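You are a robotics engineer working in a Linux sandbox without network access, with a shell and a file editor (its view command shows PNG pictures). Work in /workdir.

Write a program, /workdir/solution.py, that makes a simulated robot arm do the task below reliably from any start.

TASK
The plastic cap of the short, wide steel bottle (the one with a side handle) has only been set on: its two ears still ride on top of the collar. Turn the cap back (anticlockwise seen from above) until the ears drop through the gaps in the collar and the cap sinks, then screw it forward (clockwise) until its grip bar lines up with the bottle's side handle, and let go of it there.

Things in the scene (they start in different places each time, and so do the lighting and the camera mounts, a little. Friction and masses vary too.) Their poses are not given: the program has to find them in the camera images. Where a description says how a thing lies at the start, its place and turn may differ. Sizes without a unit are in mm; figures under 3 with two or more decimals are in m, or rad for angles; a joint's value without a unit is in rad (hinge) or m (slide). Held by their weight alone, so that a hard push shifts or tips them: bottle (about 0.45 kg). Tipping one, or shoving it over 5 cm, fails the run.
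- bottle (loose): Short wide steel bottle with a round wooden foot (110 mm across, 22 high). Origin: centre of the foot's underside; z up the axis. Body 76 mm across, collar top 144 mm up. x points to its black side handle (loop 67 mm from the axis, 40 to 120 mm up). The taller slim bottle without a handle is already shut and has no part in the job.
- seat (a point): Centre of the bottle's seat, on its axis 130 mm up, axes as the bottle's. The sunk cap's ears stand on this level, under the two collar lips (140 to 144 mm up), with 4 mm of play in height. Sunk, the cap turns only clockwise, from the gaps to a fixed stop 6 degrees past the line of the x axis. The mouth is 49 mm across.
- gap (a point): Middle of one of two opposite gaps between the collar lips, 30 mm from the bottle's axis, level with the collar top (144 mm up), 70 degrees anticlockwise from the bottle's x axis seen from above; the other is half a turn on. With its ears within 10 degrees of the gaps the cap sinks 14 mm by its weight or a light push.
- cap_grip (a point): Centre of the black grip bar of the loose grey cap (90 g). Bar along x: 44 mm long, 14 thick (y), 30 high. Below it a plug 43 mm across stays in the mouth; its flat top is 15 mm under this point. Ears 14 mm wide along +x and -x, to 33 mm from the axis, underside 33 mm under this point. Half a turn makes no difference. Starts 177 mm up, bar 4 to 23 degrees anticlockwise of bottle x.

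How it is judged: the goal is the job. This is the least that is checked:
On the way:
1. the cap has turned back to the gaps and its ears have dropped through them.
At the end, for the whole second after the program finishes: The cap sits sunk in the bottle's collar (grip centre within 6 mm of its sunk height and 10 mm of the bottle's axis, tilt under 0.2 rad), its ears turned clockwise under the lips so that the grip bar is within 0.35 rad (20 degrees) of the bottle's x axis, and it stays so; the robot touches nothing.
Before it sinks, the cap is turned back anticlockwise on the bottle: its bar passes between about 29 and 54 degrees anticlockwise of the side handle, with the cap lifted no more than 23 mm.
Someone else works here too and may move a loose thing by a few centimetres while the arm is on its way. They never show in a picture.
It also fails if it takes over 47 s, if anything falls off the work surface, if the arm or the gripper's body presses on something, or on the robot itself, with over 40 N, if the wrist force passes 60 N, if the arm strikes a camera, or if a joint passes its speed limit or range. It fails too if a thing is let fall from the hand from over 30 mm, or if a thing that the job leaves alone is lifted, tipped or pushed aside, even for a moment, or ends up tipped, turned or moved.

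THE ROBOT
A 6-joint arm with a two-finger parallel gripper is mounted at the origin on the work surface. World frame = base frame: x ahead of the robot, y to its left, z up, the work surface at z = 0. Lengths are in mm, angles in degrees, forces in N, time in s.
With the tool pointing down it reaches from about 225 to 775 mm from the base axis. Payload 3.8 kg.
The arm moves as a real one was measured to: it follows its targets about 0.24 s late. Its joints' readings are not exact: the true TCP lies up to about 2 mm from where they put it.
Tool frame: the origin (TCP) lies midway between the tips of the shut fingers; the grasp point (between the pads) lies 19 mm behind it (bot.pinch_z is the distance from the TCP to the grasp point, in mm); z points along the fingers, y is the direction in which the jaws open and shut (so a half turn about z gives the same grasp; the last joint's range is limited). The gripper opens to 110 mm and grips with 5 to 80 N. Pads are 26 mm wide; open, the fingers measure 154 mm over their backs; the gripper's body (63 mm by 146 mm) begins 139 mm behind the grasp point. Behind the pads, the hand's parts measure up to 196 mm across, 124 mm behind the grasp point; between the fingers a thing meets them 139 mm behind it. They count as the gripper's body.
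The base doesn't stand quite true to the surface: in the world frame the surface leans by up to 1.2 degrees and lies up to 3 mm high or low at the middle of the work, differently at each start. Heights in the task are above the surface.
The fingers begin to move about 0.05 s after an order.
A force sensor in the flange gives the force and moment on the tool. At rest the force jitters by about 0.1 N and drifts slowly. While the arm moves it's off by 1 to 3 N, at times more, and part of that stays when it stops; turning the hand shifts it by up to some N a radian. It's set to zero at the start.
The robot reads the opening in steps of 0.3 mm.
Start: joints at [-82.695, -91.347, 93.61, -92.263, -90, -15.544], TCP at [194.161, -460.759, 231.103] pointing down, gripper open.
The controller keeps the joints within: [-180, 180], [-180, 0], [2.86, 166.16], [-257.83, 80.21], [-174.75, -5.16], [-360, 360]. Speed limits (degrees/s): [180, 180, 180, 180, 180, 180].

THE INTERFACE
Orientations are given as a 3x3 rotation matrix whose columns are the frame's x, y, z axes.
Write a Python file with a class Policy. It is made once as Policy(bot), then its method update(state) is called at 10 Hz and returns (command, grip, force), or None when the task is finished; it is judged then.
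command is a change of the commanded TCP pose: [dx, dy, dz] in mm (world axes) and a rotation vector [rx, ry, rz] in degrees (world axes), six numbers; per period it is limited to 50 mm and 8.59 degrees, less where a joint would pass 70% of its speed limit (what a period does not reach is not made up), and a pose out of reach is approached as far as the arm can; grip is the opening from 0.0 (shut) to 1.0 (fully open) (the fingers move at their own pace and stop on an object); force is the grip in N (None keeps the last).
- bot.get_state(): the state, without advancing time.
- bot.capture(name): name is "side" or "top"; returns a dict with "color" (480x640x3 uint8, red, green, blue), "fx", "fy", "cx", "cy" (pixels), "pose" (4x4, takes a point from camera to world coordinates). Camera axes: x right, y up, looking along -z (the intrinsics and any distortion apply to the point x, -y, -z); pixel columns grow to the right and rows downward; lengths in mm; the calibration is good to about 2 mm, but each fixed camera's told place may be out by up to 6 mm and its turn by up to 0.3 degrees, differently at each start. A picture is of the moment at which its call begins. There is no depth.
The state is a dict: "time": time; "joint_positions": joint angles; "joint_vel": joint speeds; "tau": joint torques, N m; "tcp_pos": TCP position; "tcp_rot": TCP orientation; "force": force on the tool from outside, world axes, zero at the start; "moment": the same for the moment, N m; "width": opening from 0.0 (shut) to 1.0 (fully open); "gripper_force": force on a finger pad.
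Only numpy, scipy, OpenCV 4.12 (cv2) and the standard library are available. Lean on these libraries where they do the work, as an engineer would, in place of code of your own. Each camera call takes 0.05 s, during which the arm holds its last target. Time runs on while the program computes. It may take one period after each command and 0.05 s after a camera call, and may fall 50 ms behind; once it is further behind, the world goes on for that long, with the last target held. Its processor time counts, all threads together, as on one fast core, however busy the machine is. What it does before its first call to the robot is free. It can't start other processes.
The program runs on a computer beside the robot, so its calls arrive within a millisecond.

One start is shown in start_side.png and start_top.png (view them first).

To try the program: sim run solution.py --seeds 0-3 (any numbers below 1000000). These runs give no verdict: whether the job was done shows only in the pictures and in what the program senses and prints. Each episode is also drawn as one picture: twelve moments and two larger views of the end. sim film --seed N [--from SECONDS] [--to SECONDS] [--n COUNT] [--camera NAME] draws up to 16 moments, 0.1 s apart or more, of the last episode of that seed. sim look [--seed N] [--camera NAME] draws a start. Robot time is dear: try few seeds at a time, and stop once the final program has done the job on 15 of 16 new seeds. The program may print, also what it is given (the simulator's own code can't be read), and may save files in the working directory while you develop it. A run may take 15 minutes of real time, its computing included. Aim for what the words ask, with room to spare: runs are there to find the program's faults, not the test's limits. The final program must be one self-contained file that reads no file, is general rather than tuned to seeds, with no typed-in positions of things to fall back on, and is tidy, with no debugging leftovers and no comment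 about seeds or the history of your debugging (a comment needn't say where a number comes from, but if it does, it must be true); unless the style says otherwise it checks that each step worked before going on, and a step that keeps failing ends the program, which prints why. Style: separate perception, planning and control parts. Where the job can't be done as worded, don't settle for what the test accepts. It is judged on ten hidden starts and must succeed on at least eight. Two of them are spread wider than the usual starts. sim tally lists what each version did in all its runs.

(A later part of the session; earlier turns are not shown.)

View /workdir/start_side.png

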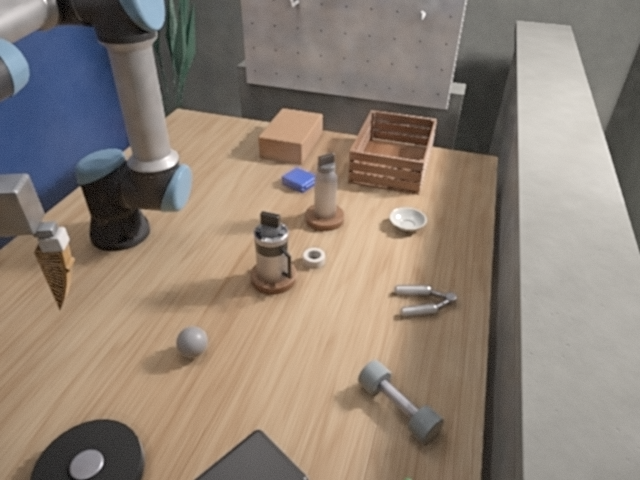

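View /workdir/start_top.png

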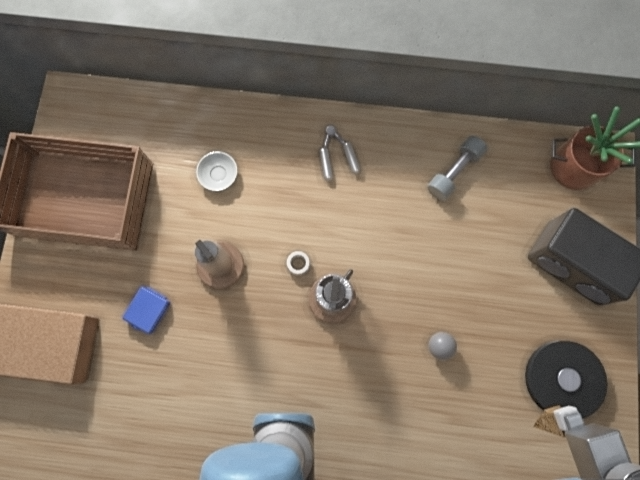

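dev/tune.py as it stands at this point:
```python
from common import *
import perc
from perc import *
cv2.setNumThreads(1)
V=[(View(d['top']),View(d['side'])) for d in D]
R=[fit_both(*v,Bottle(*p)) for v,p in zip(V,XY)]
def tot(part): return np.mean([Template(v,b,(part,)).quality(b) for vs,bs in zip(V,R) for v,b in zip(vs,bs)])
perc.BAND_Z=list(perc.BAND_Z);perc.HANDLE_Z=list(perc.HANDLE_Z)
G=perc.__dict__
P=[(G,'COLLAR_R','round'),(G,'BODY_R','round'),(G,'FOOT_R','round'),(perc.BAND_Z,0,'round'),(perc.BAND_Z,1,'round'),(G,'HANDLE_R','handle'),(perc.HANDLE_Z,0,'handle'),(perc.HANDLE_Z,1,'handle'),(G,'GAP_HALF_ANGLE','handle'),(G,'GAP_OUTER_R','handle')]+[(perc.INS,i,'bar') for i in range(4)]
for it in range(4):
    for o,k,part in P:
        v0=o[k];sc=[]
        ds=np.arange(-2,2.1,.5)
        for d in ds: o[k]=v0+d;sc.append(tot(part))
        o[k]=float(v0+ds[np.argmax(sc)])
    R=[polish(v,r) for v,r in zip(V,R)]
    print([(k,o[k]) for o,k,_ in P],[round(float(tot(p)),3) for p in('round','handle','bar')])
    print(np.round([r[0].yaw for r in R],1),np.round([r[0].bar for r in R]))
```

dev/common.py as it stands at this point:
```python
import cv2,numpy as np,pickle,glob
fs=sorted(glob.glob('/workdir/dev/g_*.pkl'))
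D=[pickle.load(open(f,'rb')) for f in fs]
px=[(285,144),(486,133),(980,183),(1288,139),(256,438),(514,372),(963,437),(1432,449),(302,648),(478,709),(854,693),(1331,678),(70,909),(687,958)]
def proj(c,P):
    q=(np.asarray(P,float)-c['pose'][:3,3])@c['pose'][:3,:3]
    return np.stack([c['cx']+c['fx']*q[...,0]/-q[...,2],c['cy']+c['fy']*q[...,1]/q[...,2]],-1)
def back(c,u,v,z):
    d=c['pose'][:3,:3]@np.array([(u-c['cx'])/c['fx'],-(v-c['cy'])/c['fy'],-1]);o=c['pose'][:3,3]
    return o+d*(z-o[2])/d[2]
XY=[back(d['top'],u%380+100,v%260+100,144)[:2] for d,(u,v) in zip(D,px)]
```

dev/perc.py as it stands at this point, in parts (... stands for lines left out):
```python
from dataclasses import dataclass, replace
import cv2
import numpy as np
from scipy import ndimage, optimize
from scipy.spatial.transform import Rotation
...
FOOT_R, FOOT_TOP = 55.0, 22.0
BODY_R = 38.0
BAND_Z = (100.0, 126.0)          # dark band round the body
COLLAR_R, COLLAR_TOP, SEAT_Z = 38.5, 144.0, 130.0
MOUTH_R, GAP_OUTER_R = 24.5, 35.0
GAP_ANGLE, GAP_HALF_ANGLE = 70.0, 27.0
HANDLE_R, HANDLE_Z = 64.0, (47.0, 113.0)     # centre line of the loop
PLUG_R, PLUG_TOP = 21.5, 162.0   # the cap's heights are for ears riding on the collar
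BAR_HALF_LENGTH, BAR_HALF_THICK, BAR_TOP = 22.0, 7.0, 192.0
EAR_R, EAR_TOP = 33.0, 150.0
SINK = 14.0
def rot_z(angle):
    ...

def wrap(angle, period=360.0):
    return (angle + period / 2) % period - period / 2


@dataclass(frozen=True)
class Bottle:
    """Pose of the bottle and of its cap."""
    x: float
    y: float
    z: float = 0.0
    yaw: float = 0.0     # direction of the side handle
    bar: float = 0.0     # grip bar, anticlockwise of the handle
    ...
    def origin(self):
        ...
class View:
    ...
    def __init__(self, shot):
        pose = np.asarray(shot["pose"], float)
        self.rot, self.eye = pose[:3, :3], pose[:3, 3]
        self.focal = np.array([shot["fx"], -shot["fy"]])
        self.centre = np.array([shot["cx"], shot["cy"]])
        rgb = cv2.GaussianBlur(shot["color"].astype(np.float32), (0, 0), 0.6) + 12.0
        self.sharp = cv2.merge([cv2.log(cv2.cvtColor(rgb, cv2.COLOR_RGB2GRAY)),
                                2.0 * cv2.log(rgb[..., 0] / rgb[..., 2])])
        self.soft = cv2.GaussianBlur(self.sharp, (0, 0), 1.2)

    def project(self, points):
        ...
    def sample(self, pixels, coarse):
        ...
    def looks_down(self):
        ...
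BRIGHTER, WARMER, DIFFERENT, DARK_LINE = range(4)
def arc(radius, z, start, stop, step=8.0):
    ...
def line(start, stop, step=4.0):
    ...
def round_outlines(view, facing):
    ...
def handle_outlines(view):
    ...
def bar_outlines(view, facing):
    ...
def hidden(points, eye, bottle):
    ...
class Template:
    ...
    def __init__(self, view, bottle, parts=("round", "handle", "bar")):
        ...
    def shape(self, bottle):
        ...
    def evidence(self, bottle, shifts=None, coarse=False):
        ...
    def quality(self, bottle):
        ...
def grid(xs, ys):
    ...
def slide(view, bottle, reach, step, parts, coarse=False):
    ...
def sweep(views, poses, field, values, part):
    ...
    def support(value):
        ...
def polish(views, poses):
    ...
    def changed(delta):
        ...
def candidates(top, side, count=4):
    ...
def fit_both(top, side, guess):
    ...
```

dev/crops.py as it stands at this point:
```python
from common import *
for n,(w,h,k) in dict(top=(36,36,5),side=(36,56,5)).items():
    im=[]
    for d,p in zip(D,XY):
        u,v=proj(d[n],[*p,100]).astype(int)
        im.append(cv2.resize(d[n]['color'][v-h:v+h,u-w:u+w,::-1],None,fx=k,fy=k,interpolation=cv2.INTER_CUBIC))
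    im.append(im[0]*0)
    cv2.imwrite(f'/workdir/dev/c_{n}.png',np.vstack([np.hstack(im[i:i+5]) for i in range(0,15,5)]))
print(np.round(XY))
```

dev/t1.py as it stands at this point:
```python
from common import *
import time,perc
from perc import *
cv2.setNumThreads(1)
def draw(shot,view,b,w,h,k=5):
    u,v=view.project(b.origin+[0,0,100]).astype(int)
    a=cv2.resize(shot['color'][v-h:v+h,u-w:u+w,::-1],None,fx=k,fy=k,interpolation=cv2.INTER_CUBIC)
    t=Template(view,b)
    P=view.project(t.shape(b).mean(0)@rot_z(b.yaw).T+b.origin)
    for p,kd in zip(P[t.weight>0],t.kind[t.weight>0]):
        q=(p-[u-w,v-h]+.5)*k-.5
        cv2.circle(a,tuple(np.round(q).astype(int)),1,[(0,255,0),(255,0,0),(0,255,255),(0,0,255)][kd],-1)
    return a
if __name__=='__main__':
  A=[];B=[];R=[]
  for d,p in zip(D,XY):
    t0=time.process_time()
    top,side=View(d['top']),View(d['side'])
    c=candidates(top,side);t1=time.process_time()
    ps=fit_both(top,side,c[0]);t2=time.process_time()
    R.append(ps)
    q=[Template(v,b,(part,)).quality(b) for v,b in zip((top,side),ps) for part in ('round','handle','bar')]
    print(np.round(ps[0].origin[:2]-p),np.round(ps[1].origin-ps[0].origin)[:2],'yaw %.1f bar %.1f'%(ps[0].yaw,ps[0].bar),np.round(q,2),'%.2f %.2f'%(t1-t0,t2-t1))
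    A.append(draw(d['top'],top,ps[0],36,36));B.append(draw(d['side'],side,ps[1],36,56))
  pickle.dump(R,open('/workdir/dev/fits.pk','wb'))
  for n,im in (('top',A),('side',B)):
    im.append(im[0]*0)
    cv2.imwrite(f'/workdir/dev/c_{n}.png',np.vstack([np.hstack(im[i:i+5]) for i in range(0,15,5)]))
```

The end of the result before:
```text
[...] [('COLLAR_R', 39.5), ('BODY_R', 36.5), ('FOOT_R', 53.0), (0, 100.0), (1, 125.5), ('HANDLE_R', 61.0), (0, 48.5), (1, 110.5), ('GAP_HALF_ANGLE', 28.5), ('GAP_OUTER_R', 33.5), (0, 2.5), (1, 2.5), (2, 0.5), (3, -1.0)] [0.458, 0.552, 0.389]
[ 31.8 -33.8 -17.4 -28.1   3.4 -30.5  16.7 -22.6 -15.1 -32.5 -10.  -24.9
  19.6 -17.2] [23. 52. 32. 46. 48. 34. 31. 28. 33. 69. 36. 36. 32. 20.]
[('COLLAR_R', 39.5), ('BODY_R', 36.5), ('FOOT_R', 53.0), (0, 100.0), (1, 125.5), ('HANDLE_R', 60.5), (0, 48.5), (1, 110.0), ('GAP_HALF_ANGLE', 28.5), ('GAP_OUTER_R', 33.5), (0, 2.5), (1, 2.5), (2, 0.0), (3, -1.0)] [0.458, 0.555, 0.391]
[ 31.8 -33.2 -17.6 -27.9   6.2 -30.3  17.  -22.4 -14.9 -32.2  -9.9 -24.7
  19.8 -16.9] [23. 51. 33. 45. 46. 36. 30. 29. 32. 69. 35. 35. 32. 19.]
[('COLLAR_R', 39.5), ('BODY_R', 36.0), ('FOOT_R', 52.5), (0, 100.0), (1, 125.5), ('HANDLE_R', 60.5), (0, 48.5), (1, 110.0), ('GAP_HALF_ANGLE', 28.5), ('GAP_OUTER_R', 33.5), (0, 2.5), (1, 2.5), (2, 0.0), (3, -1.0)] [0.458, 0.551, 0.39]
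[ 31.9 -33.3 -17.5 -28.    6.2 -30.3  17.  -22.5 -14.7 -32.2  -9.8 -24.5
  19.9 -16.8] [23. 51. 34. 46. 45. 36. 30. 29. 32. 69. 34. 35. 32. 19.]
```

```bash
cd /workdir; python3 - <<'E'
s=open('dev/perc.py').read()
a=s.index('        rgb = cv2.Gauss'); b=s.index('        self.soft')
s=s[:a]+'''        rgb = cv2.GaussianBlur(shot["color"].astype(np.float32), (0, 0), 0.6)
        grey = cv2.cvtColor(rgb, cv2.COLOR_RGB2GRAY)
        level = cv2.blur(grey, (61, 61)) + 10.0
        self.sharp = cv2.merge([1.5 * grey / level, 2.5 * (rgb[..., 0] - rgb[..., 2]) / level])
'''+s[b:]
open('dev/perc.py','w').write(s)
E
OMP_NUM_THREADS=1 python3 dev/tune.py
```

```text
[('COLLAR_R', 38.5), ('BODY_R', 37.0), ('FOOT_R', 54.0), (0, 99.5), (1, 126.0), ('HANDLE_R', 62.5), (0, 48.5), (1, 111.0), ('GAP_HALF_ANGLE', 29.0), ('GAP_OUTER_R', 34.0), (0, 1.5), (1, 2.5), (2, 0.5), (3, -2.0)] [0.479, 0.628, 0.436]
[ 31.6 -34.2 -18.1 -28.2   3.3 -31.   16.4 -22.6 -15.6 -32.9 -10.4 -24.8
  19.8 -17.6] [21. 53. 25. 47. 39. 38. 29. 29. 34. 68. 37. 33. 32. 20.]
[('COLLAR_R', 38.5), ('BODY_R', 36.5), ('FOOT_R', 53.5), (0, 99.5), (1, 126.0), ('HANDLE_R', 62.0), (0, 48.5), (1, 110.0), ('GAP_HALF_ANGLE', 29.5), ('GAP_OUTER_R', 34.0), (0, 1.5), (1, 2.5), (2, 0.5), (3, -4.0)] [0.481, 0.63, 0.447]
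[ 31.8 -33.9 -17.8 -28.1   3.5 -30.9  16.9 -22.5 -15.  -32.7 -10.  -24.8
  20.  -17.3] [21. 52. 22. 47. 39. 38. 22. 30. 33. 68. 36. 34. 32. 19.]
[('COLLAR_R', 38.5), ('BODY_R', 36.5), ('FOOT_R', 53.5), (0, 99.5), (1, 126.0), ('HANDLE_R', 61.5), (0, 48.5), (1, 110.0), ('GAP_HALF_ANGLE', 29.0), ('GAP_OUTER_R', 34.0), (0, 1.5), (1, 2.0), (2, 0.5), (3, -3.5)] [0.481, 0.632, 0.443]
[ 32.1 -33.4 -17.6 -27.9   3.5 -30.7  16.9 -22.4 -14.6 -32.4 -10.  -24.6
  20.  -17.1] [22. 51. 24. 47. 39. 37. 23. 28. 34. 69. 36. 34. 32. 19.]
[('COLLAR_R', 38.5), ('BODY_R', 36.5), ('FOOT_R', 53.0), (0, 99.5), (1, 126.0), ('HANDLE_R', 61.0), (0, 48.5), (1, 110.0), ('GAP_HALF_ANGLE', 29.5), ('GAP_OUTER_R', 34.0), (0, 1.5), (1, 2.0), (2, 0.5), (3, -3.5)] [0.48, 0.633, 0.45]
[ 31.8 -33.2 -17.7 -27.5   3.5 -30.7  16.7 -22.4 -14.4 -32.3  -9.9 -24.5
  20.  -16.9] [23. 51. 23. 47. 39. 37. 24. 28. 35. 69. 36. 34. 32. 18.]
```

```bash
cd /workdir; cat > dev/rc.py <<'E'
from common import *
from perc import Bottle,rot_z,View,fit_both
from dataclasses import replace
from scipy import optimize
import time
cv2.setNumThreads(1)
G=dict(foot_r=55.,foot_z=22.,body_r=38.,b0=100.,b1=126.,col_r=38.5,mouth=24.5,gap_r=34.,gap_a=28.,h_r=63.,h0=48.,h1=111.,h_w=4.,h_t=4.,plug_r=21.5,plug_z=162.,bl=22.,bt=7.,bz=192.,ear_z=150.,blur=.9)
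def ring(r,a=0,b=360,n=24):
    t=np.radians(np.linspace(a,b,n));return r*np.stack([np.cos(t),np.sin(t)],1)
def rect(x0,x1,h): return np.array([[x0,-h],[x1,-h],[x1,h],[x0,h]],float)
NP=16
class RC:
    S=4
    def __init__(s,shot,view,b):
        s.v=view
        box=view.project(np.array([[*p,z] for p in ring(72) for z in (0,)]+[[*p,150] for p in ring(72)]+[[*p,200] for p in ring(30)])+b.origin)
        s.lo=np.floor(box.min(0)).astype(int)-3;hi=np.ceil(box.max(0)).astype(int)+3
        s.size=hi-s.lo
        s.img=shot['color'][s.lo[1]:hi[1],s.lo[0]:hi[0]].astype(np.float32)
    def labels(s,b,off=(0,0)):
        g=G;L=np.zeros(s.size[::-1]*s.S,np.uint8)
        def px(poly,z,R,o):
            P=np.column_stack([poly,np.full(len(poly),z)])@R.T+o
            return np.round(((s.v.project(P)-s.lo+.5)*s.S-.5)*16).astype(np.int32)
        def prism(poly,z0,z1,side,top,R,o):
            t=px(poly,z1,R,o)
            if side: cv2.fillConvexPoly(L,cv2.convexHull(np.vstack([px(poly,z0,R,o),t])),side,8,4)
            if top: cv2.fillPoly(L,[t],top,8,4)
        R=rot_z(b.yaw);o=b.origin
        def handle():
            prism(rect(g['body_r'],g['h_r'],g['h_w']),g['h0']-g['h_t'],g['h0']+g['h_t'],8,8,R,o)
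            prism(rect(g['h_r']-g['h_t'],g['h_r']+g['h_t'],g['h_w']),g['h0']-g['h_t'],g['h1']+g['h_t'],8,8,R,o)
            prism(rect(g['body_r'],g['h_r'],g['h_w']),g['h1']-g['h_t'],g['h1']+g['h_t'],8,8,R,o)
        front=(s.v.eye-o)@R[:,0]>g['body_r']
        prism(ring(g['foot_r']),0,g['foot_z'],1,2,R,o)
        if not front: handle()
        prism(ring(g['body_r']),g['foot_z'],g['b0'],3,0,R,o)
        prism(ring(g['body_r']),g['b0'],g['b1'],4,0,R,o)
        if front: handle()
        prism(ring(g['col_r']),g['b1'],144,5,6,R,o)
        prism(ring(g['mouth']),144,144,0,7,R,o)
        for a in (70,250):
            prism(np.vstack([[0,0],ring(g['gap_r'],a-g['gap_a'],a+g['gap_a'],6)]),144,144,0,7,R,o)
        R=rot_z(b.yaw+b.bar);o=o+[off[0],off[1],-b.sunk]
        e=1 if (s.v.eye-o)@R[:,0]>0 else -1
        prism(rect(20,33,7)*-e,144,g['ear_z'],9,10,R,o)
        prism(ring(g['plug_r']),144,g['plug_z'],9,11,R,o)
        prism(rect(21,33,7)*e,144,g['ear_z'],9,10,R,o)
        prism(rect(-g['bl'],g['bl'],g['bt']),g['plug_z'],g['bz'],12,13,R,o)
        return L
    def soft(s,a):
        return cv2.GaussianBlur(cv2.resize(a,tuple(s.size),interpolation=cv2.INTER_AREA).astype(np.float32),(0,0),G['blur'])
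    def colours(s,b,off=(0,0)):
        L=s.labels(b,off)
        M=np.stack([s.soft((L==k).astype(np.uint8)*255)/255 for k in range(14)],-1)
        free=(cv2.erode(M[...,0],np.ones((3,3)))>.97).astype(np.float32)
        s.bg=cv2.GaussianBlur(s.img*free[...,None],(0,0),2.5)+1e-4*s.img[free>0].mean(0)
        s.bg/=cv2.GaussianBlur(free,(0,0),2.5)[...,None]+1e-4
        A=M[...,1:].reshape(-1,13);y=(s.img-M[...,:1]*s.bg).reshape(-1,3)
        s.scale=s.img.mean()*.1
        w=np.ones(len(A),np.float32)
        for _ in range(2):
            Aw=A*w[:,None]
            c=np.linalg.solve(Aw.T@A+.05*np.eye(13),Aw.T@y+.05*s.img.mean())
            w=1/np.sqrt(1+((A@c-y)**2).mean(1)/s.scale**2)
        s.lut=np.zeros((256,1,4),np.uint8);s.lut[1:14,0,:3]=np.clip(c,0,255);s.lut[0,0,3]=255
    def render(s,b,off=(0,0)):
        L=s.labels(b,off)
        a=s.soft(cv2.LUT(cv2.merge([L]*4),s.lut))
        return a[...,:3]+a[...,3:]/255*s.bg
    def res(s,b,off=(0,0)): return (s.render(b,off)-s.img).reshape(-1,3)/s.scale
    def cost(s,b,off=(0,0)): return np.log1p((s.res(b,off)**2).mean(1)/2).sum()
def gn(rcs,ps,off,its=5,useoff=True):
    off=np.array(off,float)
    for it in range(its):
        n=8;H=np.zeros((n,n));g=np.zeros(n)
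        for i,(r,b) in enumerate(zip(rcs,ps)):
            r.colours(b,off);e=r.res(b,off);w=1/(1+(e**2).mean(1,keepdims=True)/2)
            J=[(r.res(replace(b,**{f:getattr(b,f)+h}),off)-r.res(replace(b,**{f:getattr(b,f)-h}),off))/(2*h) for f,h in(('yaw',1.5),('bar',3),('x',1),('y',1))]
            J+=[(r.res(b,off+d)-r.res(b,off-d))/2*useoff for d in np.eye(2)]
            J=np.stack([(j*np.sqrt(w)).ravel() for j in J],1);idx=[0,1,4+2*i,5+2*i,2,3]
            H[np.ix_(idx,idx)]+=J.T@J;g[idx]+=J.T@(e*np.sqrt(w)).ravel()
        d=-1.5*np.linalg.solve(H+1e-3*np.eye(n),g)
        ps=[replace(b,yaw=b.yaw+d[0],bar=b.bar+d[1],x=b.x+d[4+2*i],y=b.y+d[5+2*i]) for i,b in enumerate(ps)];off+=d[2:4]
    return ps,off
if __name__=='__main__':
    V=[(View(d['top']),View(d['side'])) for d in D]
    R=[fit_both(*v,Bottle(*p)) for v,p in zip(V,XY)]
    C=[[RC(d[n],v,b) for n,v,b in zip(('top','side'),vs,bs)] for d,vs,bs in zip(D,V,R)]
    O=[np.zeros(2)]*14
    for rnd in range(4):
        t=time.process_time()
        for i in range(14): R[i],O[i]=gn(C[i],R[i],O[i],6)
        print((time.process_time()-t)/14,np.round([r[0].yaw for r in R],1),np.round([r[0].bar for r in R]),np.round(O,1).T,sep='\n')
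        for k in G:
            v0=G[k];sc=[];ds=np.array([-1,-.5,0,.5,1])*(.1 if k=='blur' else 1)
            for d in ds:
                G[k]=v0+d;sc.append(sum(r.cost(b,o) for rs,bs,o in zip(C,R,O) for r,b in zip(rs,bs)))
            G[k]=float(v0+ds[np.argmin(sc)])
        print(G,min(sc))
    for j,n in enumerate(('top','side')):
        im=[]
        for i in range(14):
            r=C[i][j];a=np.zeros((90 if j else 80,150,3),np.uint8)
            for k,x in enumerate((r.img,r.render(R[i][j],O[i]))):
                x=x[:a.shape[0],:75];a[:x.shape[0],75*k:75*k+x.shape[1]]=np.clip(x,0,255)
            im.append(cv2.resize(a[...,::-1],None,fx=3,fy=3,interpolation=cv2.INTER_CUBIC))
        im+=[im[0]*0]*2
        cv2.imwrite(f'/workdir/dev/c_{n}.png',np.vstack([np.hstack(im[i:i+4]) for i in range(0,16,4)]))
E
OMP_NUM_THREADS=1 python3 dev/rc.py
```

View /workdir/dev/c_top.png

View /workdir/dev/c_side.png

```text
0.38065458485714293
[ 30.2 -33.5 -18.7 -27.7   4.2 -29.7  18.8 -23.2 -15.6 -32.4  -9.2 -24.1
  20.9 -18.2]
[35. 46. 33. 36. 36. 34. 25. 31. 35. 44. 25. 37. 33. 32.]
[[ 2.   0.6 -0.8 -0.9 -1.   1.5 -0.2 -0.1  0.7 -1.9  1.5  0.7  0.8  0.7]
 [-2.1 -1.5 -0.1 -0.4 -0.2  0.2 -0.6  0.2  0.3 -1.   0.3  0.6 -1.1 -0.6]]
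{'foot_r': 55.0, 'foot_z': 21.0, 'body_r': 37.0, 'b0': 101.0, 'b1': 127.0, 'col_r': 38.0, 'mouth': 24.0, 'gap_r': 34.5, 'gap_a': 29.0, 'h_r': 62.0, 'h0': 48.0, 'h1': 110.0, 'h_w': 3.0, 'h_t': 3.5, 'plug_r': 21.5, 'plug_z': 161.5, 'bl': 21.0, 'bt': 6.5, 'bz': 191.5, 'ear_z': 150.0, 'blur': 0.9} 50270.848
0.32940209814285726
[ 30.4 -33.1 -18.4 -27.1   4.1 -29.2  19.9 -21.6 -14.4 -32.   -8.4 -23.7
  20.2 -17.1]
[35. 45. 33. 34. 36. 33. 23. 29. 33. 39. 25. 36. 32. 29.]
[[ 2.   0.5 -0.8 -1.  -2.3  1.9  0.1  0.1  0.4 -1.6  2.2  0.4  1.   1. ]
 [-1.5 -1.4  0.1 -0.1 -0.5  0.4 -1.1 -0.3 -0.4 -0.1 -0.1  0.8 -0.4 -0.7]]
{'foot_r': 55.0, 'foot_z': 20.5, 'body_r': 36.0, 'b0': 100.5, 'b1': 128.0, 'col_r': 38.0, 'mouth': 24.0, 'gap_r': 35.0, 'gap_a': 30.0, 'h_r': 61.5, 'h0': 47.0, 'h1': 110.5, 'h_w': 2.5, 'h_t': 3.5, 'plug_r': 22.0, 'plug_z': 161.5, 'bl': 20.0, 'bt': 6.5, 'bz': 191.0, 'ear_z': 150.5, 'blur': 0.9} 47974.27
0.4112231890000001
[ 30.5 -32.9 -18.3 -27.2   4.3 -29.3  19.9 -20.9 -14.1 -32.1  -8.  -23.7
  20.5 -16.4]
[34. 43. 31. 34. 36. 33. 24. 28. 33. 38. 21. 36. 32. 28.]
[[ 1.8  0.3 -0.8 -0.8 -2.4  2.   1.3 -0.3  0.2 -1.   3.2  0.7  0.9  1.1]
 [-0.9 -1.4  0.1  0.3  0.1  0.8 -1.2  0.  -0.6 -0.1 -2.   0.8  0.1 -0.4]]
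{'foot_r': 55.0, 'foot_z': 20.0, 'body_r': 36.0, 'b0': 100.5, 'b1': 128.5, 'col_r': 38.0, 'mouth': 24.0, 'gap_r': 35.0, 'gap_a': 31.0, 'h_r': 61.5, 'h0': 46.5, 'h1': 110.5, 'h_w': 2.0, 'h_t': 3.5, 'plug_r': 22.5, 'plug_z': 161.5, 'bl': 20.0, 'bt': 6.5, 'bz': 191.0, 'ear_z': 150.5, 'blur': 0.9} 47490.38
0.35291811964285713
[ 30.7 -33.  -18.4 -27.    4.5 -29.5  19.6 -21.  -14.1 -31.9  -8.2 -23.7
  20.3 -16.4]
[34. 45. 32. 34. 36. 34. 23. 28. 33. 38. 18. 36. 32. 28.]
[[ 1.8 -0.1 -0.7 -0.9 -2.6  1.7  1.4 -0.5  0.2 -0.5  4.2  0.8  1.   1. ]
 [-0.9 -1.2 -0.1  0.3  0.5  0.6 -1.3  0.2 -0.6 -0.1 -3.2  0.5  0.  -0.3]]
{'foot_r': 55.0, 'foot_z': 20.5, 'body_r': 36.0, 'b0': 100.5, 'b1': 129.0, 'col_r': 38.0, 'mouth': 24.0, 'gap_r': 35.0, 'gap_a': 30.5, 'h_r': 61.5, 'h0': 47.0, 'h1': 110.5, 'h_w': 2.0, 'h_t': 3.0, 'plug_r': 22.5, 'plug_z': 161.5, 'bl': 20.0, 'bt': 6.5, 'bz': 191.0, 'ear_z': 150.5, 'blur': 0.9500000000000001} 47231.88
```

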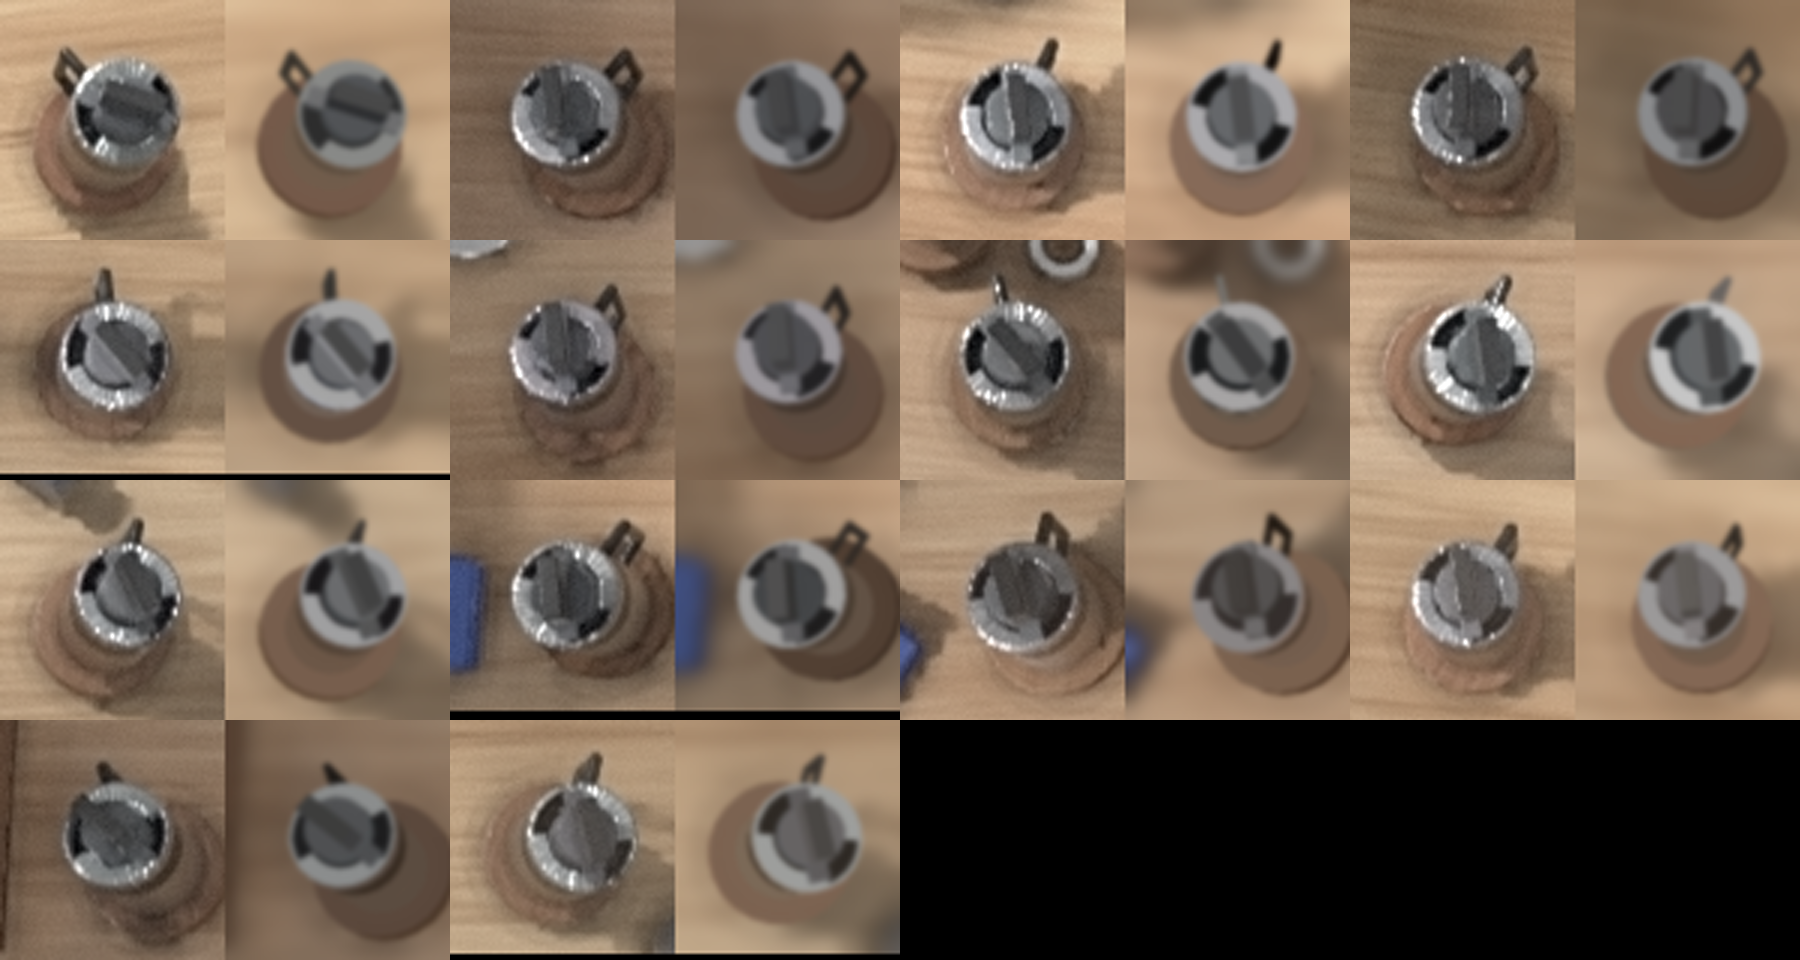

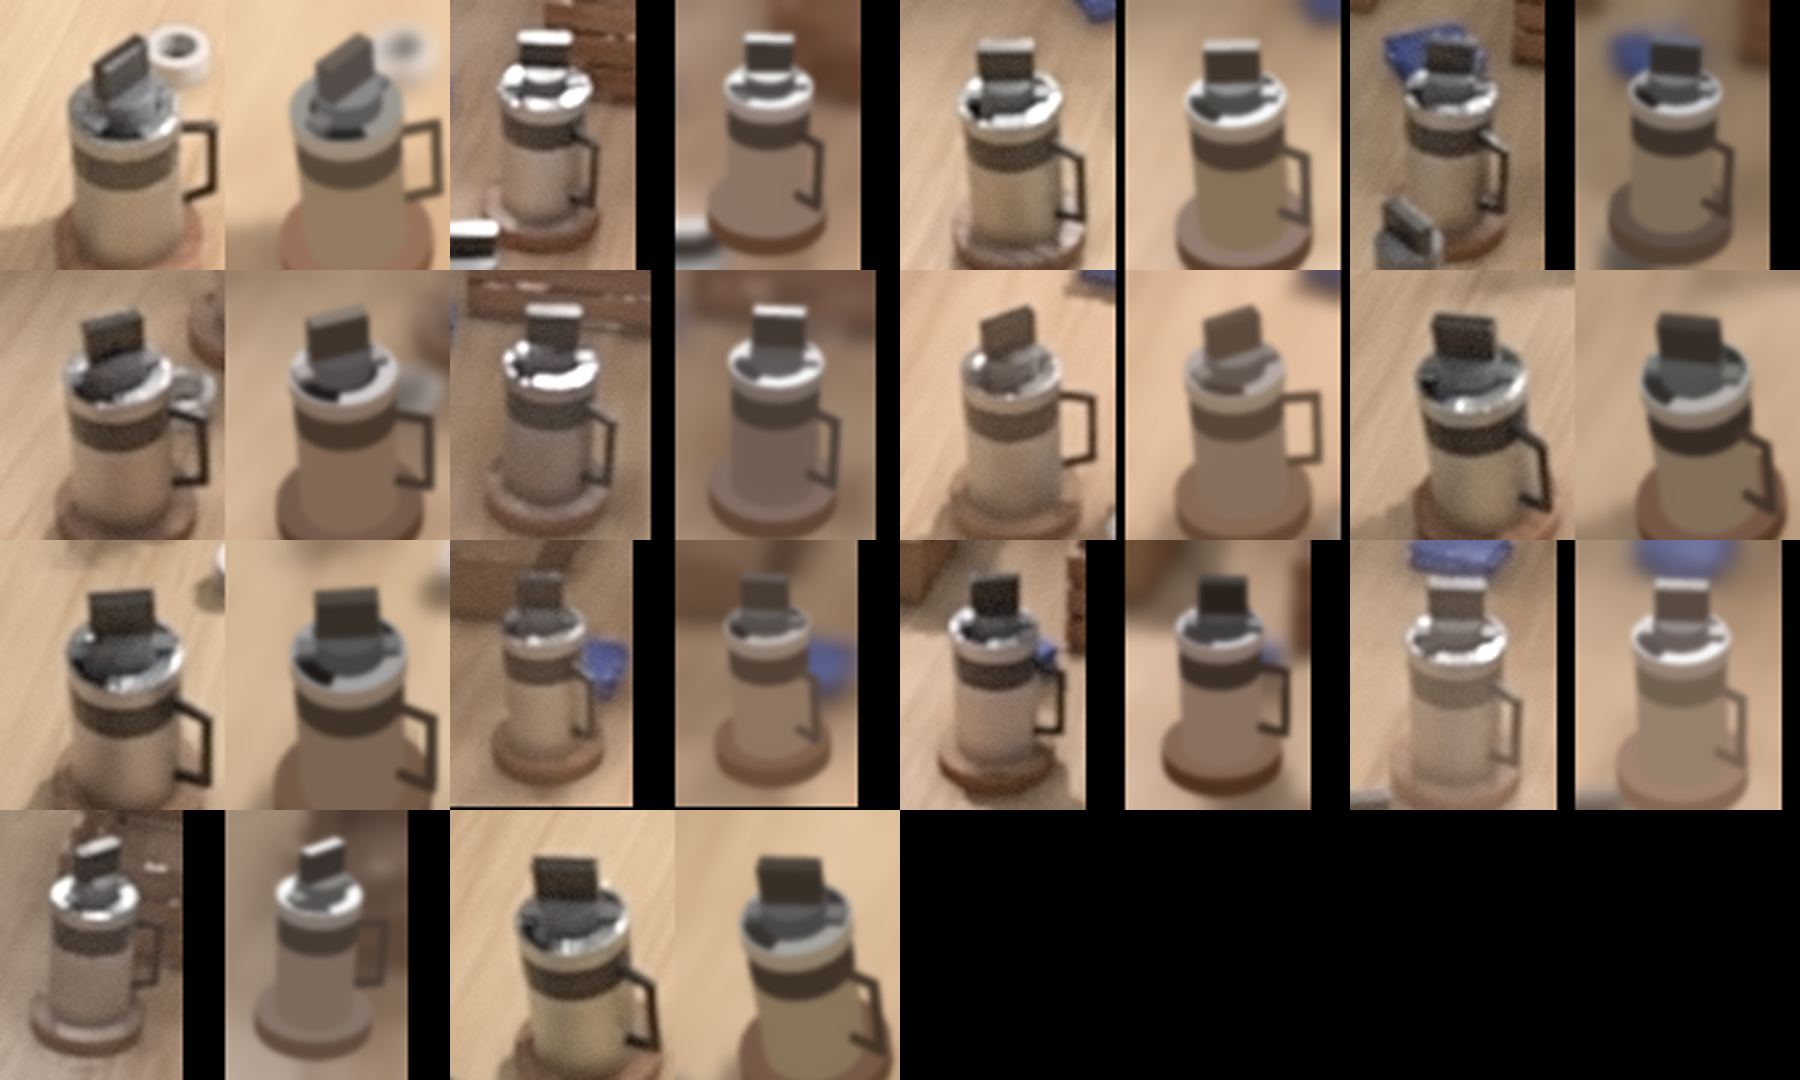

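```bash
cd /workdir; cat > dev/p1.py <<'E'
"""Close the bayonet cap of the handled steel bottle.

The cameras find the bottle, its handle and the cap's grip bar. They can be out by more than
the cap's play in the mouth, so the fingers then feel for the collar to find the true axis.
The hand turns the cap back to the gaps, lowers it to the seat and turns it forward to the handle.

Lengths are in mm, angles in degrees (anticlockwise seen from above), forces in N, times in s.
"""
from dataclasses import dataclass, replace

import cv2
import numpy as np
from scipy import ndimage
from scipy.spatial.transform import Rotation

# The bottle; heights are above the underside of its foot.
FOOT_R, FOOT_TOP = 55.0, 21.0
BODY_R = 36.5
BAND_Z = (100.5, 127.5)                      # the dark band round the body
COLLAR_R, COLLAR_TOP = 38.0, 144.0
MOUTH_R = 24.5
GAP_ANGLE, GAP_HALF_ANGLE, GAP_OUTER_R = 70.0, 29.0, 34.5
HANDLE_R, HANDLE_Z, HANDLE_HALF_THICK = 62.0, (47.5, 110.5), 3.0    # centre line of the loop

# The cap, with its ears riding on the collar.
PLUG_R, PLUG_TOP = 21.5, 162.0
EAR_R, EAR_HALF_WIDTH, EAR_TOP = 33.0, 7.0, 150.0
BAR_HALF_LENGTH, BAR_HALF_THICK, BAR_TOP = 22.0, 7.0, 192.0
SINK = 14.0


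class StepFailed(Exception):
    """A step of the job did not work; the message says why."""


@dataclass(frozen=True)
class Bottle:
    """Pose of the bottle and of its cap."""
    x: float
    y: float
    z: float = 0.0
    yaw: float = 0.0     # direction of the side handle
    bar: float = 0.0     # direction of the grip bar, from the handle
    sunk: float = 0.0    # how far the cap is below its place on top of the collar

    @property
    def origin(self):
        return np.array([self.x, self.y, self.z])

    def changed(self, **changes):
        return replace(self, **{name: getattr(self, name) + by for name, by in changes.items()})


def rot_z(angle):
    c, s = np.cos(np.radians(angle)), np.sin(np.radians(angle))
    return np.array([[c, -s, 0.0], [s, c, 0.0], [0.0, 0.0, 1.0]])


def bearing(vector):
    return np.degrees(np.arctan2(vector[1], vector[0]))


def wrap(angle, period=360.0):
    return (angle + period / 2) % period - period / 2


# ======================================================================================
# Perception
# ======================================================================================
class View:
    """One calibrated picture."""

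    def __init__(self, shot):
        pose = np.asarray(shot["pose"], float)
        self.rot, self.eye = pose[:3, :3], pose[:3, 3]
        self.focal = np.array([shot["fx"], -shot["fy"]])
        self.centre = np.array([shot["cx"], shot["cy"]])
        self.rgb = shot["color"].astype(np.float32)
        self.looks_down = self.rot[2, 2] > 0.85
        smooth = cv2.GaussianBlur(self.rgb, (0, 0), 1.2) + 12.0
        brightness = cv2.log(cv2.cvtColor(smooth, cv2.COLOR_RGB2GRAY))
        warmth = 2.0 * cv2.log(smooth[..., 0] / smooth[..., 2])
        self.features = (brightness, warmth)

    def project(self, points):
        local = (points - self.eye) @ self.rot
        return self.centre + self.focal * local[..., :2] / -local[..., 2:]


def arc(radius, start=0.0, stop=360.0, count=25):
    angles = np.radians(np.linspace(start, stop, count))
    return radius * np.stack([np.cos(angles), np.sin(angles)], axis=1)


def oblong(start, stop, half_width):
    return np.array([[start, -half_width], [stop, -half_width],
                     [stop, half_width], [start, half_width]])


def at_height(outline, z):
    return np.column_stack([outline, np.broadcast_to(z, len(outline))])


# --- Coarse search: edges that look the same however the bottle is turned ---
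BRIGHTNESS, WARMTH = 0, 1


def round_edges(view, place):
    """Polylines on the bottle, each with the feature that is higher on its right in the picture."""
    if view.looks_down:
        return [(at_height(arc(COLLAR_R + 1, count=33), COLLAR_TOP), WARMTH),
                (at_height(arc(MOUTH_R, count=17), COLLAR_TOP), BRIGHTNESS)]
    facing = bearing(view.eye - place)
    front = arc(BODY_R, facing - 65, facing + 65, 13)
    left, right = (arc(BODY_R, facing + side, facing + side, 5) for side in (-90, 90))
    up_the_band = np.linspace(*BAND_Z, 5)
    return [(at_height(front, BAND_Z[0]), BRIGHTNESS),
            (at_height(front[::-1], BAND_Z[1]), BRIGHTNESS),
            (at_height(left, up_the_band[::-1]), BRIGHTNESS),
            (at_height(right, up_the_band), BRIGHTNESS),
            (at_height(arc(COLLAR_R + 1, facing + 90, facing + 270, 9), COLLAR_TOP), WARMTH),
            (at_height(arc(FOOT_R, facing - 75, facing + 75, 9), 0.0), BRIGHTNESS)]


def edge_support(view, xs, ys):
    """How well the picture shows the bottle's round edges at each point of a grid, -1 to 1."""
    places = np.stack([*np.meshgrid(xs, ys, indexing="ij"), np.zeros((len(xs), len(ys)))], axis=-1)
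    places = places.reshape(-1, 1, 3).astype(np.float32)
    middle = places.mean(axis=(0, 1))
    contrasts = []
    for points, feature in round_edges(view, middle):
        along = np.diff(view.project(points + middle), axis=0)
        right = along[:, ::-1] * [-1.0, 1.0] / np.linalg.norm(along, axis=1, keepdims=True)
        pixels = view.project(places + (points[1:] + points[:-1]) / 2)
        high, low = (cv2.remap(view.features[feature], (pixels + side * right).astype(np.float32),
                               None, cv2.INTER_LINEAR, borderMode=cv2.BORDER_REPLICATE)
                     for side in (2.0, -2.0))
        contrasts.append((high - low) / (np.abs(high - low) + 0.3))
    return np.hstack(contrasts).mean(axis=1).reshape(len(xs), len(ys))


def best_place_near(view, guess, reach):
    offsets = np.arange(-reach, reach + 1.0, 2.0)
    support = edge_support(view, guess.x + offsets, guess.y + offsets)
    i, j = np.unravel_index(np.argmax(support), support.shape)
    return guess.changed(x=offsets[i], y=offsets[j])


def likely_places(top, side, count):
    """The places within the arm's reach where both views show something like the bottle."""
    xs, ys = np.arange(225.0, 776.0, 5.0), np.arange(-480.0, 481.0, 5.0)
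    from_top, from_side = (np.hstack([edge_support(view, xs, strip) for strip in np.array_split(ys, 6)])
                           for view in (top, side))
    both = from_top + ndimage.maximum_filter(from_side, size=(9, 13))    # the cameras disagree a little
    peaks = np.argwhere(both == ndimage.maximum_filter(both, size=11))
    peaks = sorted(peaks, key=lambda peak: -both[tuple(peak)])
    return [Bottle(xs[i], ys[j]) for i, j in peaks[:count]]


# --- Fine fit: draw the bottle in flat colours and compare the drawing with the picture ---
(BACKGROUND, FOOT_SIDE, FOOT_FACE, BODY, BAND, COLLAR_SIDE, LIPS, HOLLOW, HANDLE,
 CAP_SIDE, EAR_FACE, PLUG_FACE, BAR_SIDE, BAR_FACE, PART_COUNT) = range(15)


class Sketch:
    """A drawing of the bottle over the patch of one view that holds it."""
    SUPERSAMPLING = 4
    LENS_BLUR = 0.9     # pixels

    def __init__(self, view, bottle):
        self.view, self.bottle = view, bottle
        hull = np.vstack([at_height(arc(radius), z) for radius, z in ((60, 0), (72, 40), (72, 125), (35, 200))])
        pixels = view.project(hull + bottle.origin)
        self.corner = np.maximum(pixels.min(axis=0).astype(int) - 3, 0)
        right, bottom = np.maximum(pixels.max(axis=0).astype(int) + 4, 0)
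        self.patch = view.rgb[self.corner[1]:bottom, self.corner[0]:right]
        if min(self.patch.shape[:2]) < 30:
            raise StepFailed("the bottle is outside a camera's picture")
        self.noise = 0.1 * self.patch.mean()
        self.learn_colours()

    def parts(self, bottle):
        """A supersampled image of which part shows where, painted from back to front."""
        image = np.zeros(np.multiply(self.patch.shape[:2], self.SUPERSAMPLING), np.uint8)

        def prism(outline, low, high, side, face, turn):
            ends = np.stack([at_height(outline, low), at_height(outline, high)]) @ turn.T + bottle.origin
            pixels = (self.view.project(ends) - self.corner + 0.5) * self.SUPERSAMPLING - 0.5
            pixels = np.round(16 * pixels).astype(np.int32)
            cv2.fillConvexPoly(image, cv2.convexHull(pixels.reshape(-1, 2)), side, shift=4)
            cv2.fillConvexPoly(image, pixels[1], face, shift=4)

        turn, cap_turn = rot_z(bottle.yaw), rot_z(bottle.yaw + bottle.bar)
        towards = self.view.eye - bottle.origin
        half, (low, high) = HANDLE_HALF_THICK, HANDLE_Z
        spoke, post = oblong(BODY_R, HANDLE_R, half), oblong(HANDLE_R - half, HANDLE_R + half, half)
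        handle = [(spoke, low - half, low + half, HANDLE, HANDLE),
                  (post, low - half, high + half, HANDLE, HANDLE),
                  (spoke, high - half, high + half, HANDLE, HANDLE)]
        body = [(arc(BODY_R), FOOT_TOP, BAND_Z[0], BODY, BODY), (arc(BODY_R), *BAND_Z, BAND, BAND)]
        hollows = [arc(MOUTH_R)] + [
            np.vstack([[0, 0], arc(GAP_OUTER_R, gap - GAP_HALF_ANGLE, gap + GAP_HALF_ANGLE, 6)])
            for gap in (GAP_ANGLE, GAP_ANGLE + 180)]
        for solid in [(arc(FOOT_R), 0.0, FOOT_TOP, FOOT_SIDE, FOOT_FACE),
                      *(body + handle if towards @ turn[:, 0] > BODY_R else handle + body),
                      (arc(COLLAR_R), BAND_Z[1], COLLAR_TOP, COLLAR_SIDE, LIPS),
                      *((hollow, COLLAR_TOP, COLLAR_TOP, HOLLOW, HOLLOW) for hollow in hollows)]:
            prism(*solid, turn)

        near_ear = oblong(PLUG_R - 1, EAR_R, EAR_HALF_WIDTH) * np.copysign(1, towards @ cap_turn[:, 0])
        bar = oblong(1 - BAR_HALF_LENGTH, BAR_HALF_LENGTH - 1, BAR_HALF_THICK - 0.5)    # rounded edges
        for outline, low, high, side, face in [(-near_ear, COLLAR_TOP, EAR_TOP, CAP_SIDE, EAR_FACE),
                                               (arc(PLUG_R), COLLAR_TOP, PLUG_TOP, CAP_SIDE, PLUG_FACE),
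                                               (near_ear, COLLAR_TOP, EAR_TOP, CAP_SIDE, EAR_FACE),
                                               (bar, PLUG_TOP, BAR_TOP - 0.5, BAR_SIDE, BAR_FACE)]:
            if high - bottle.sunk > COLLAR_TOP:
                prism(outline, max(low - bottle.sunk, COLLAR_TOP), high - bottle.sunk, side, face, cap_turn)
        return image

    def through_lens(self, image):
        small = cv2.resize(image, self.patch.shape[1::-1], interpolation=cv2.INTER_AREA)
        return cv2.GaussianBlur(small.astype(np.float32), (0, 0), self.LENS_BLUR)

    def learn_colours(self):
        """Take the parts' colours and the background from the picture, at the present pose."""
        parts = self.parts(self.bottle)
        shares = np.stack([self.through_lens(cv2.compare(parts, part, cv2.CMP_EQ))
                           for part in range(PART_COUNT)], axis=-1) / 255
        clear = (cv2.erode(shares[..., BACKGROUND], None) > 0.97).astype(np.float32)
        spread = cv2.GaussianBlur(np.dstack([self.patch * clear[..., None], clear]), (0, 0), 2.5)
        self.background = (spread[..., :3] + 1e-4 * self.patch.mean(axis=(0, 1))) / (spread[..., 3:] + 1e-4)
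        design = shares[..., 1:].reshape(-1, PART_COUNT - 1)
        seen = (self.patch - shares[..., :1] * self.background).reshape(-1, 3)
        weighted = design
        for _ in range(2):
            colours = np.linalg.solve(weighted.T @ design + 0.05 * np.eye(PART_COUNT - 1),
                                      weighted.T @ seen + 0.05 * self.patch.mean())
            misfit = np.mean((design @ colours - seen) ** 2, axis=1, keepdims=True)
            weighted = design / np.sqrt(1 + misfit / self.noise ** 2)
        self.palette = np.zeros((256, 4), np.uint8)    # the fourth channel lets the background through
        self.palette[1:PART_COUNT, :3] = np.clip(colours, 0, 255)
        self.palette[BACKGROUND, 3] = 255

    def residual(self, bottle):
        drawn = self.through_lens(cv2.LUT(cv2.merge([self.parts(bottle)] * 4), self.palette[:, None]))
        drawn = drawn[..., :3] + drawn[..., 3:] / 255 * self.background
        return (drawn - self.patch).reshape(-1, 3) / self.noise

    def misfit(self, **changes):
        return np.log1p(np.mean(self.residual(self.bottle.changed(**changes)) ** 2, axis=1) / 2).sum()

    def change(self, **changes):
        self.bottle = self.bottle.changed(**changes)
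        self.learn_colours()

    def likeness(self):
        """How much better the drawing explains the picture than a blur of the picture does, up to 1."""
        blur = cv2.GaussianBlur(self.patch, (0, 0), 4.0)
        on_bottle = self.through_lens(cv2.compare(self.parts(self.bottle), BODY, cv2.CMP_GT)).ravel() > 25
        drawn, blurred = (np.abs(error[on_bottle]).mean() for error in
                          (self.residual(self.bottle), (blur - self.patch).reshape(-1, 3) / self.noise))
        return 1.0 - drawn / blurred


def sweep(sketches, name, changes):
    """Apply to all sketches the change of one quantity that suits them best together."""
    best = min(changes, key=lambda by: sum(sketch.misfit(**{name: by}) for sketch in sketches))
    for sketch in sketches:
        sketch.change(**{name: best})


def refine(sketches, shared=("yaw", "bar"), rounds=5):
    """Robust Gauss-Newton fit. Each view keeps its own x and y, as the cameras disagree."""
    probes = {"x": 1.0, "y": 1.0, "yaw": 1.5, "bar": 3.0, "sunk": 1.5}
    names = (*shared, "x", "y")
    size = len(shared) + 2 * len(sketches)
    slots = [[*range(len(shared)), own, own + 1] for own in range(len(shared), size, 2)]
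    for _ in range(rounds):
        normal, gradient = 1e-3 * np.eye(size), np.zeros(size)
        for sketch, slot in zip(sketches, slots):
            residual = sketch.residual(sketch.bottle)
            weight = 1 / np.sqrt(1 + np.mean(residual ** 2, axis=1, keepdims=True) / 2)
            slopes = []
            for name in names:
                more, less = (sketch.residual(sketch.bottle.changed(**{name: sign * probes[name]}))
                              for sign in (1, -1))
                slopes.append((weight * (more - less)).ravel() / (2 * probes[name]))
            slopes = np.array(slopes)
            normal[np.ix_(slot, slot)] += slopes @ slopes.T
            gradient[slot] += slopes @ (weight * residual).ravel()
        step = np.clip(-1.5 * np.linalg.solve(normal, gradient), -6.0, 6.0)
        for sketch, slot in zip(sketches, slots):
            sketch.change(**dict(zip(names, step[slot])))


def fit_turns(sketches, yaw_changes, bar_changes):
    """Find the handle and then the bar among these changes, and refine the whole pose."""
    for sketch in sketches:
        sketch.palette[[HANDLE, HOLLOW], :3] = 0.35 * sketch.patch.mean()
    sweep(sketches, "yaw", yaw_changes)
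    sweep(sketches, "bar", bar_changes)
    refine(sketches)
E
cat > dev/t2.py <<'E'
from common import *
from p1 import *
import time
cv2.setNumThreads(1)
rng=np.random.default_rng(0)
for d,p in zip(D,XY):
    t0=time.process_time()
    top,side=View(d['top']),View(d['side'])
    cs=likely_places(top,side,3);t1=time.process_time()
    out=[]
    for c in cs:
        t2=time.process_time()
        sk=[Sketch(top,best_place_near(top,c,6)),Sketch(side,best_place_near(side,c,32))]
        fit_turns(sk,np.arange(-180,180,7.5),np.arange(-90,90,10))
        out.append(sk);t3=time.process_time()
    b=out[0][0].bottle;s=out[0][1].bottle
    print('%.2f %.2f'%(t1-t0,t3-t2),np.round(b.origin[:2]-p),np.round(s.origin-b.origin)[:2],'yaw %.1f bar %.1f'%(b.yaw,b.bar),np.round([[k.likeness() for k in sk] for sk in out],2).tolist(),end=' | side only ')
    for k in range(3):
        g=s.changed(x=rng.uniform(-40,40),y=rng.uniform(-40,40),yaw=rng.uniform(-20,20))
        sk=[Sketch(side,best_place_near(side,g,60))]
        fit_turns(sk,np.arange(-35,36,5),[0]);r=sk[0].bottle
        print('(%.1f %.1f %.1f %.1f)'%(r.x-s.x,r.y-s.y,r.yaw-s.yaw,r.bar-s.bar),end='')
    print()
E
OMP_NUM_THREADS=1 python3 dev/t2.py
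```

```text
0.18 0.73 [-0. -2.] [  4. -10.] yaw 30.9 bar 32.9 [[0.1899999976158142, 0.3199999928474426], [-0.019999999552965164, -0.5400000214576721], [-0.49000000953674316, -0.23000000417232513]] | side only (0.1 -0.1 0.6 1.6)(0.2 -0.1 0.7 2.0)(0.2 -0.1 0.8 0.9)
0.25 0.61 [1. 2.] [-6.  3.] yaw -32.3 bar 45.0 [[0.3199999928474426, 0.5199999809265137], [-0.10000000149011612, -0.10999999940395355], [-0.09000000357627869, -0.019999999552965164]] | side only (0.7 0.8 -2.1 4.8)(0.9 0.7 -2.3 2.5)(0.7 0.8 -2.0 4.1)
0.18 0.45 [2. 2.] [-3.  4.] yaw -18.3 bar 31.9 [[0.25999999046325684, 0.6200000047683716], [-0.4099999964237213, 0.10999999940395355], [-0.15000000596046448, -0.47999998927116394]] | side only (0.1 0.1 -0.6 0.9)(0.1 0.1 -0.6 1.0)(0.1 0.0 -0.7 0.8)
0.29 0.67 [-3.  3.] [4. 6.] yaw -25.6 bar 33.5 [[0.1899999976158142, 0.46000000834465027], [-0.6499999761581421, 0.18000000715255737], [-0.009999999776482582, -1.1799999475479126]] | side only (0.4 0.1 -2.1 3.1)(0.4 0.2 -2.3 3.1)(0.4 0.2 -2.1 3.2)
0.25 0.57 [-1. -0.] [ 8. -3.] yaw 4.2 bar 35.8 [[0.3499999940395355, 0.4000000059604645], [-0.1599999964237213, -1.0], [-0.18000000715255737, 0.12999999523162842]] | side only (0.1 0.1 -0.6 0.8)(0.1 0.1 -0.7 0.8)(0.2 0.1 -0.9 1.3)
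0.28 0.45 [3. 3.] [ 2. -2.] yaw -29.3 bar 32.4 [[0.33000001311302185, 0.5400000214576721], [-0.029999999329447746, -0.41999998688697815], [-0.23000000417232513, 0.18000000715255737]] | side only (0.4 0.1 -1.4 1.6)(0.4 0.1 -1.5 1.8)(0.4 0.1 -1.5 1.7)
0.18 0.40 [1. 0.] [-10.  -4.] yaw 20.6 bar 23.3 [[0.3700000047683716, 0.44999998807907104], [-0.3499999940395355, -0.8700000047683716], [0.12999999523162842, 0.14000000059604645]] | side only (0.1 -0.1 0.4 -0.4)(0.1 -0.2 0.6 -0.2)(-0.1 0.2 -0.1 -0.7)
0.19 0.60 [3. 0.] [-3. -5.] yaw -21.4 bar 28.4 [[0.3799999952316284, 0.38999998569488525], [-0.17000000178813934, -0.03999999910593033], [-0.4699999988079071, -0.9800000190734863]] | side only (-0.0 0.0 -0.1 1.4)(0.0 0.0 -0.1 1.5)(0.0 0.0 -0.1 1.5)
0.27 0.71 [ 1. -1.] [ 2. -5.] yaw -14.1 bar 32.5 [[0.38999998569488525, 0.41999998688697815], [-0.33000001311302185, -0.7900000214576721], [-0.46000000834465027, 0.0]] | side only (-0.0 -0.1 0.3 -1.7)(0.0 0.0 0.3 -1.5)(-0.0 -0.0 0.3 -1.7)
0.19 0.70 [1. 2.] [ 6. -3.] yaw -32.4 bar 29.6 [[0.3199999928474426, 0.4699999988079071], [-0.07999999821186066, -0.20000000298023224], [-0.15000000596046448, 0.05999999865889549]] | side only (-0.0 -0.0 0.4 12.5)(-0.0 0.1 0.4 12.2)(0.0 -0.0 0.3 12.0)
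0.22 0.70 [-2.  2.] [-0. 13.] yaw -8.2 bar 25.7 [[0.09000000357627869, 0.44999998807907104], [-0.11999999731779099, -0.550000011920929], [-0.41999998688697815, -0.6000000238418579]] | side only (0.7 0.3 -4.7 4.0)(0.7 0.5 -4.6 4.7)(0.7 0.4 -4.7 4.2)
0.25 0.76 [1. 1.] [-0. 12.] yaw -23.8 bar 36.2 [[0.23000000417232513, 0.6499999761581421], [-0.17000000178813934, -0.1899999976158142], [-0.10000000149011612, -0.6399999856948853]] | side only (0.2 0.0 -1.2 1.7)(0.2 0.0 -1.2 1.6)(0.2 0.0 -1.2 1.6)
0.27 0.47 [1. 3.] [ 1. -5.] yaw 20.5 bar 30.1 [[0.4699999988079071, 0.5899999737739563], [-0.11999999731779099, -0.05000000074505806], [-0.18000000715255737, 0.03999999910593033]] | side only (-0.0 -0.0 -0.3 2.6)(-0.0 -0.1 -0.2 3.4)(-0.0 -0.2 1.0 2.4)
0.24 0.62 [-3. -2.] [-9. -3.] yaw -16.8 bar 27.9 [[0.38999998569488525, 0.4699999988079071], [-0.05999999865889549, -1.0099999904632568], [0.10999999940395355, 0.10000000149011612]] | side only (-0.0 -0.0 0.2 -1.7)(-0.0 -0.0 0.1 0.2)(0.0 -0.1 0.1 -0.8)
```

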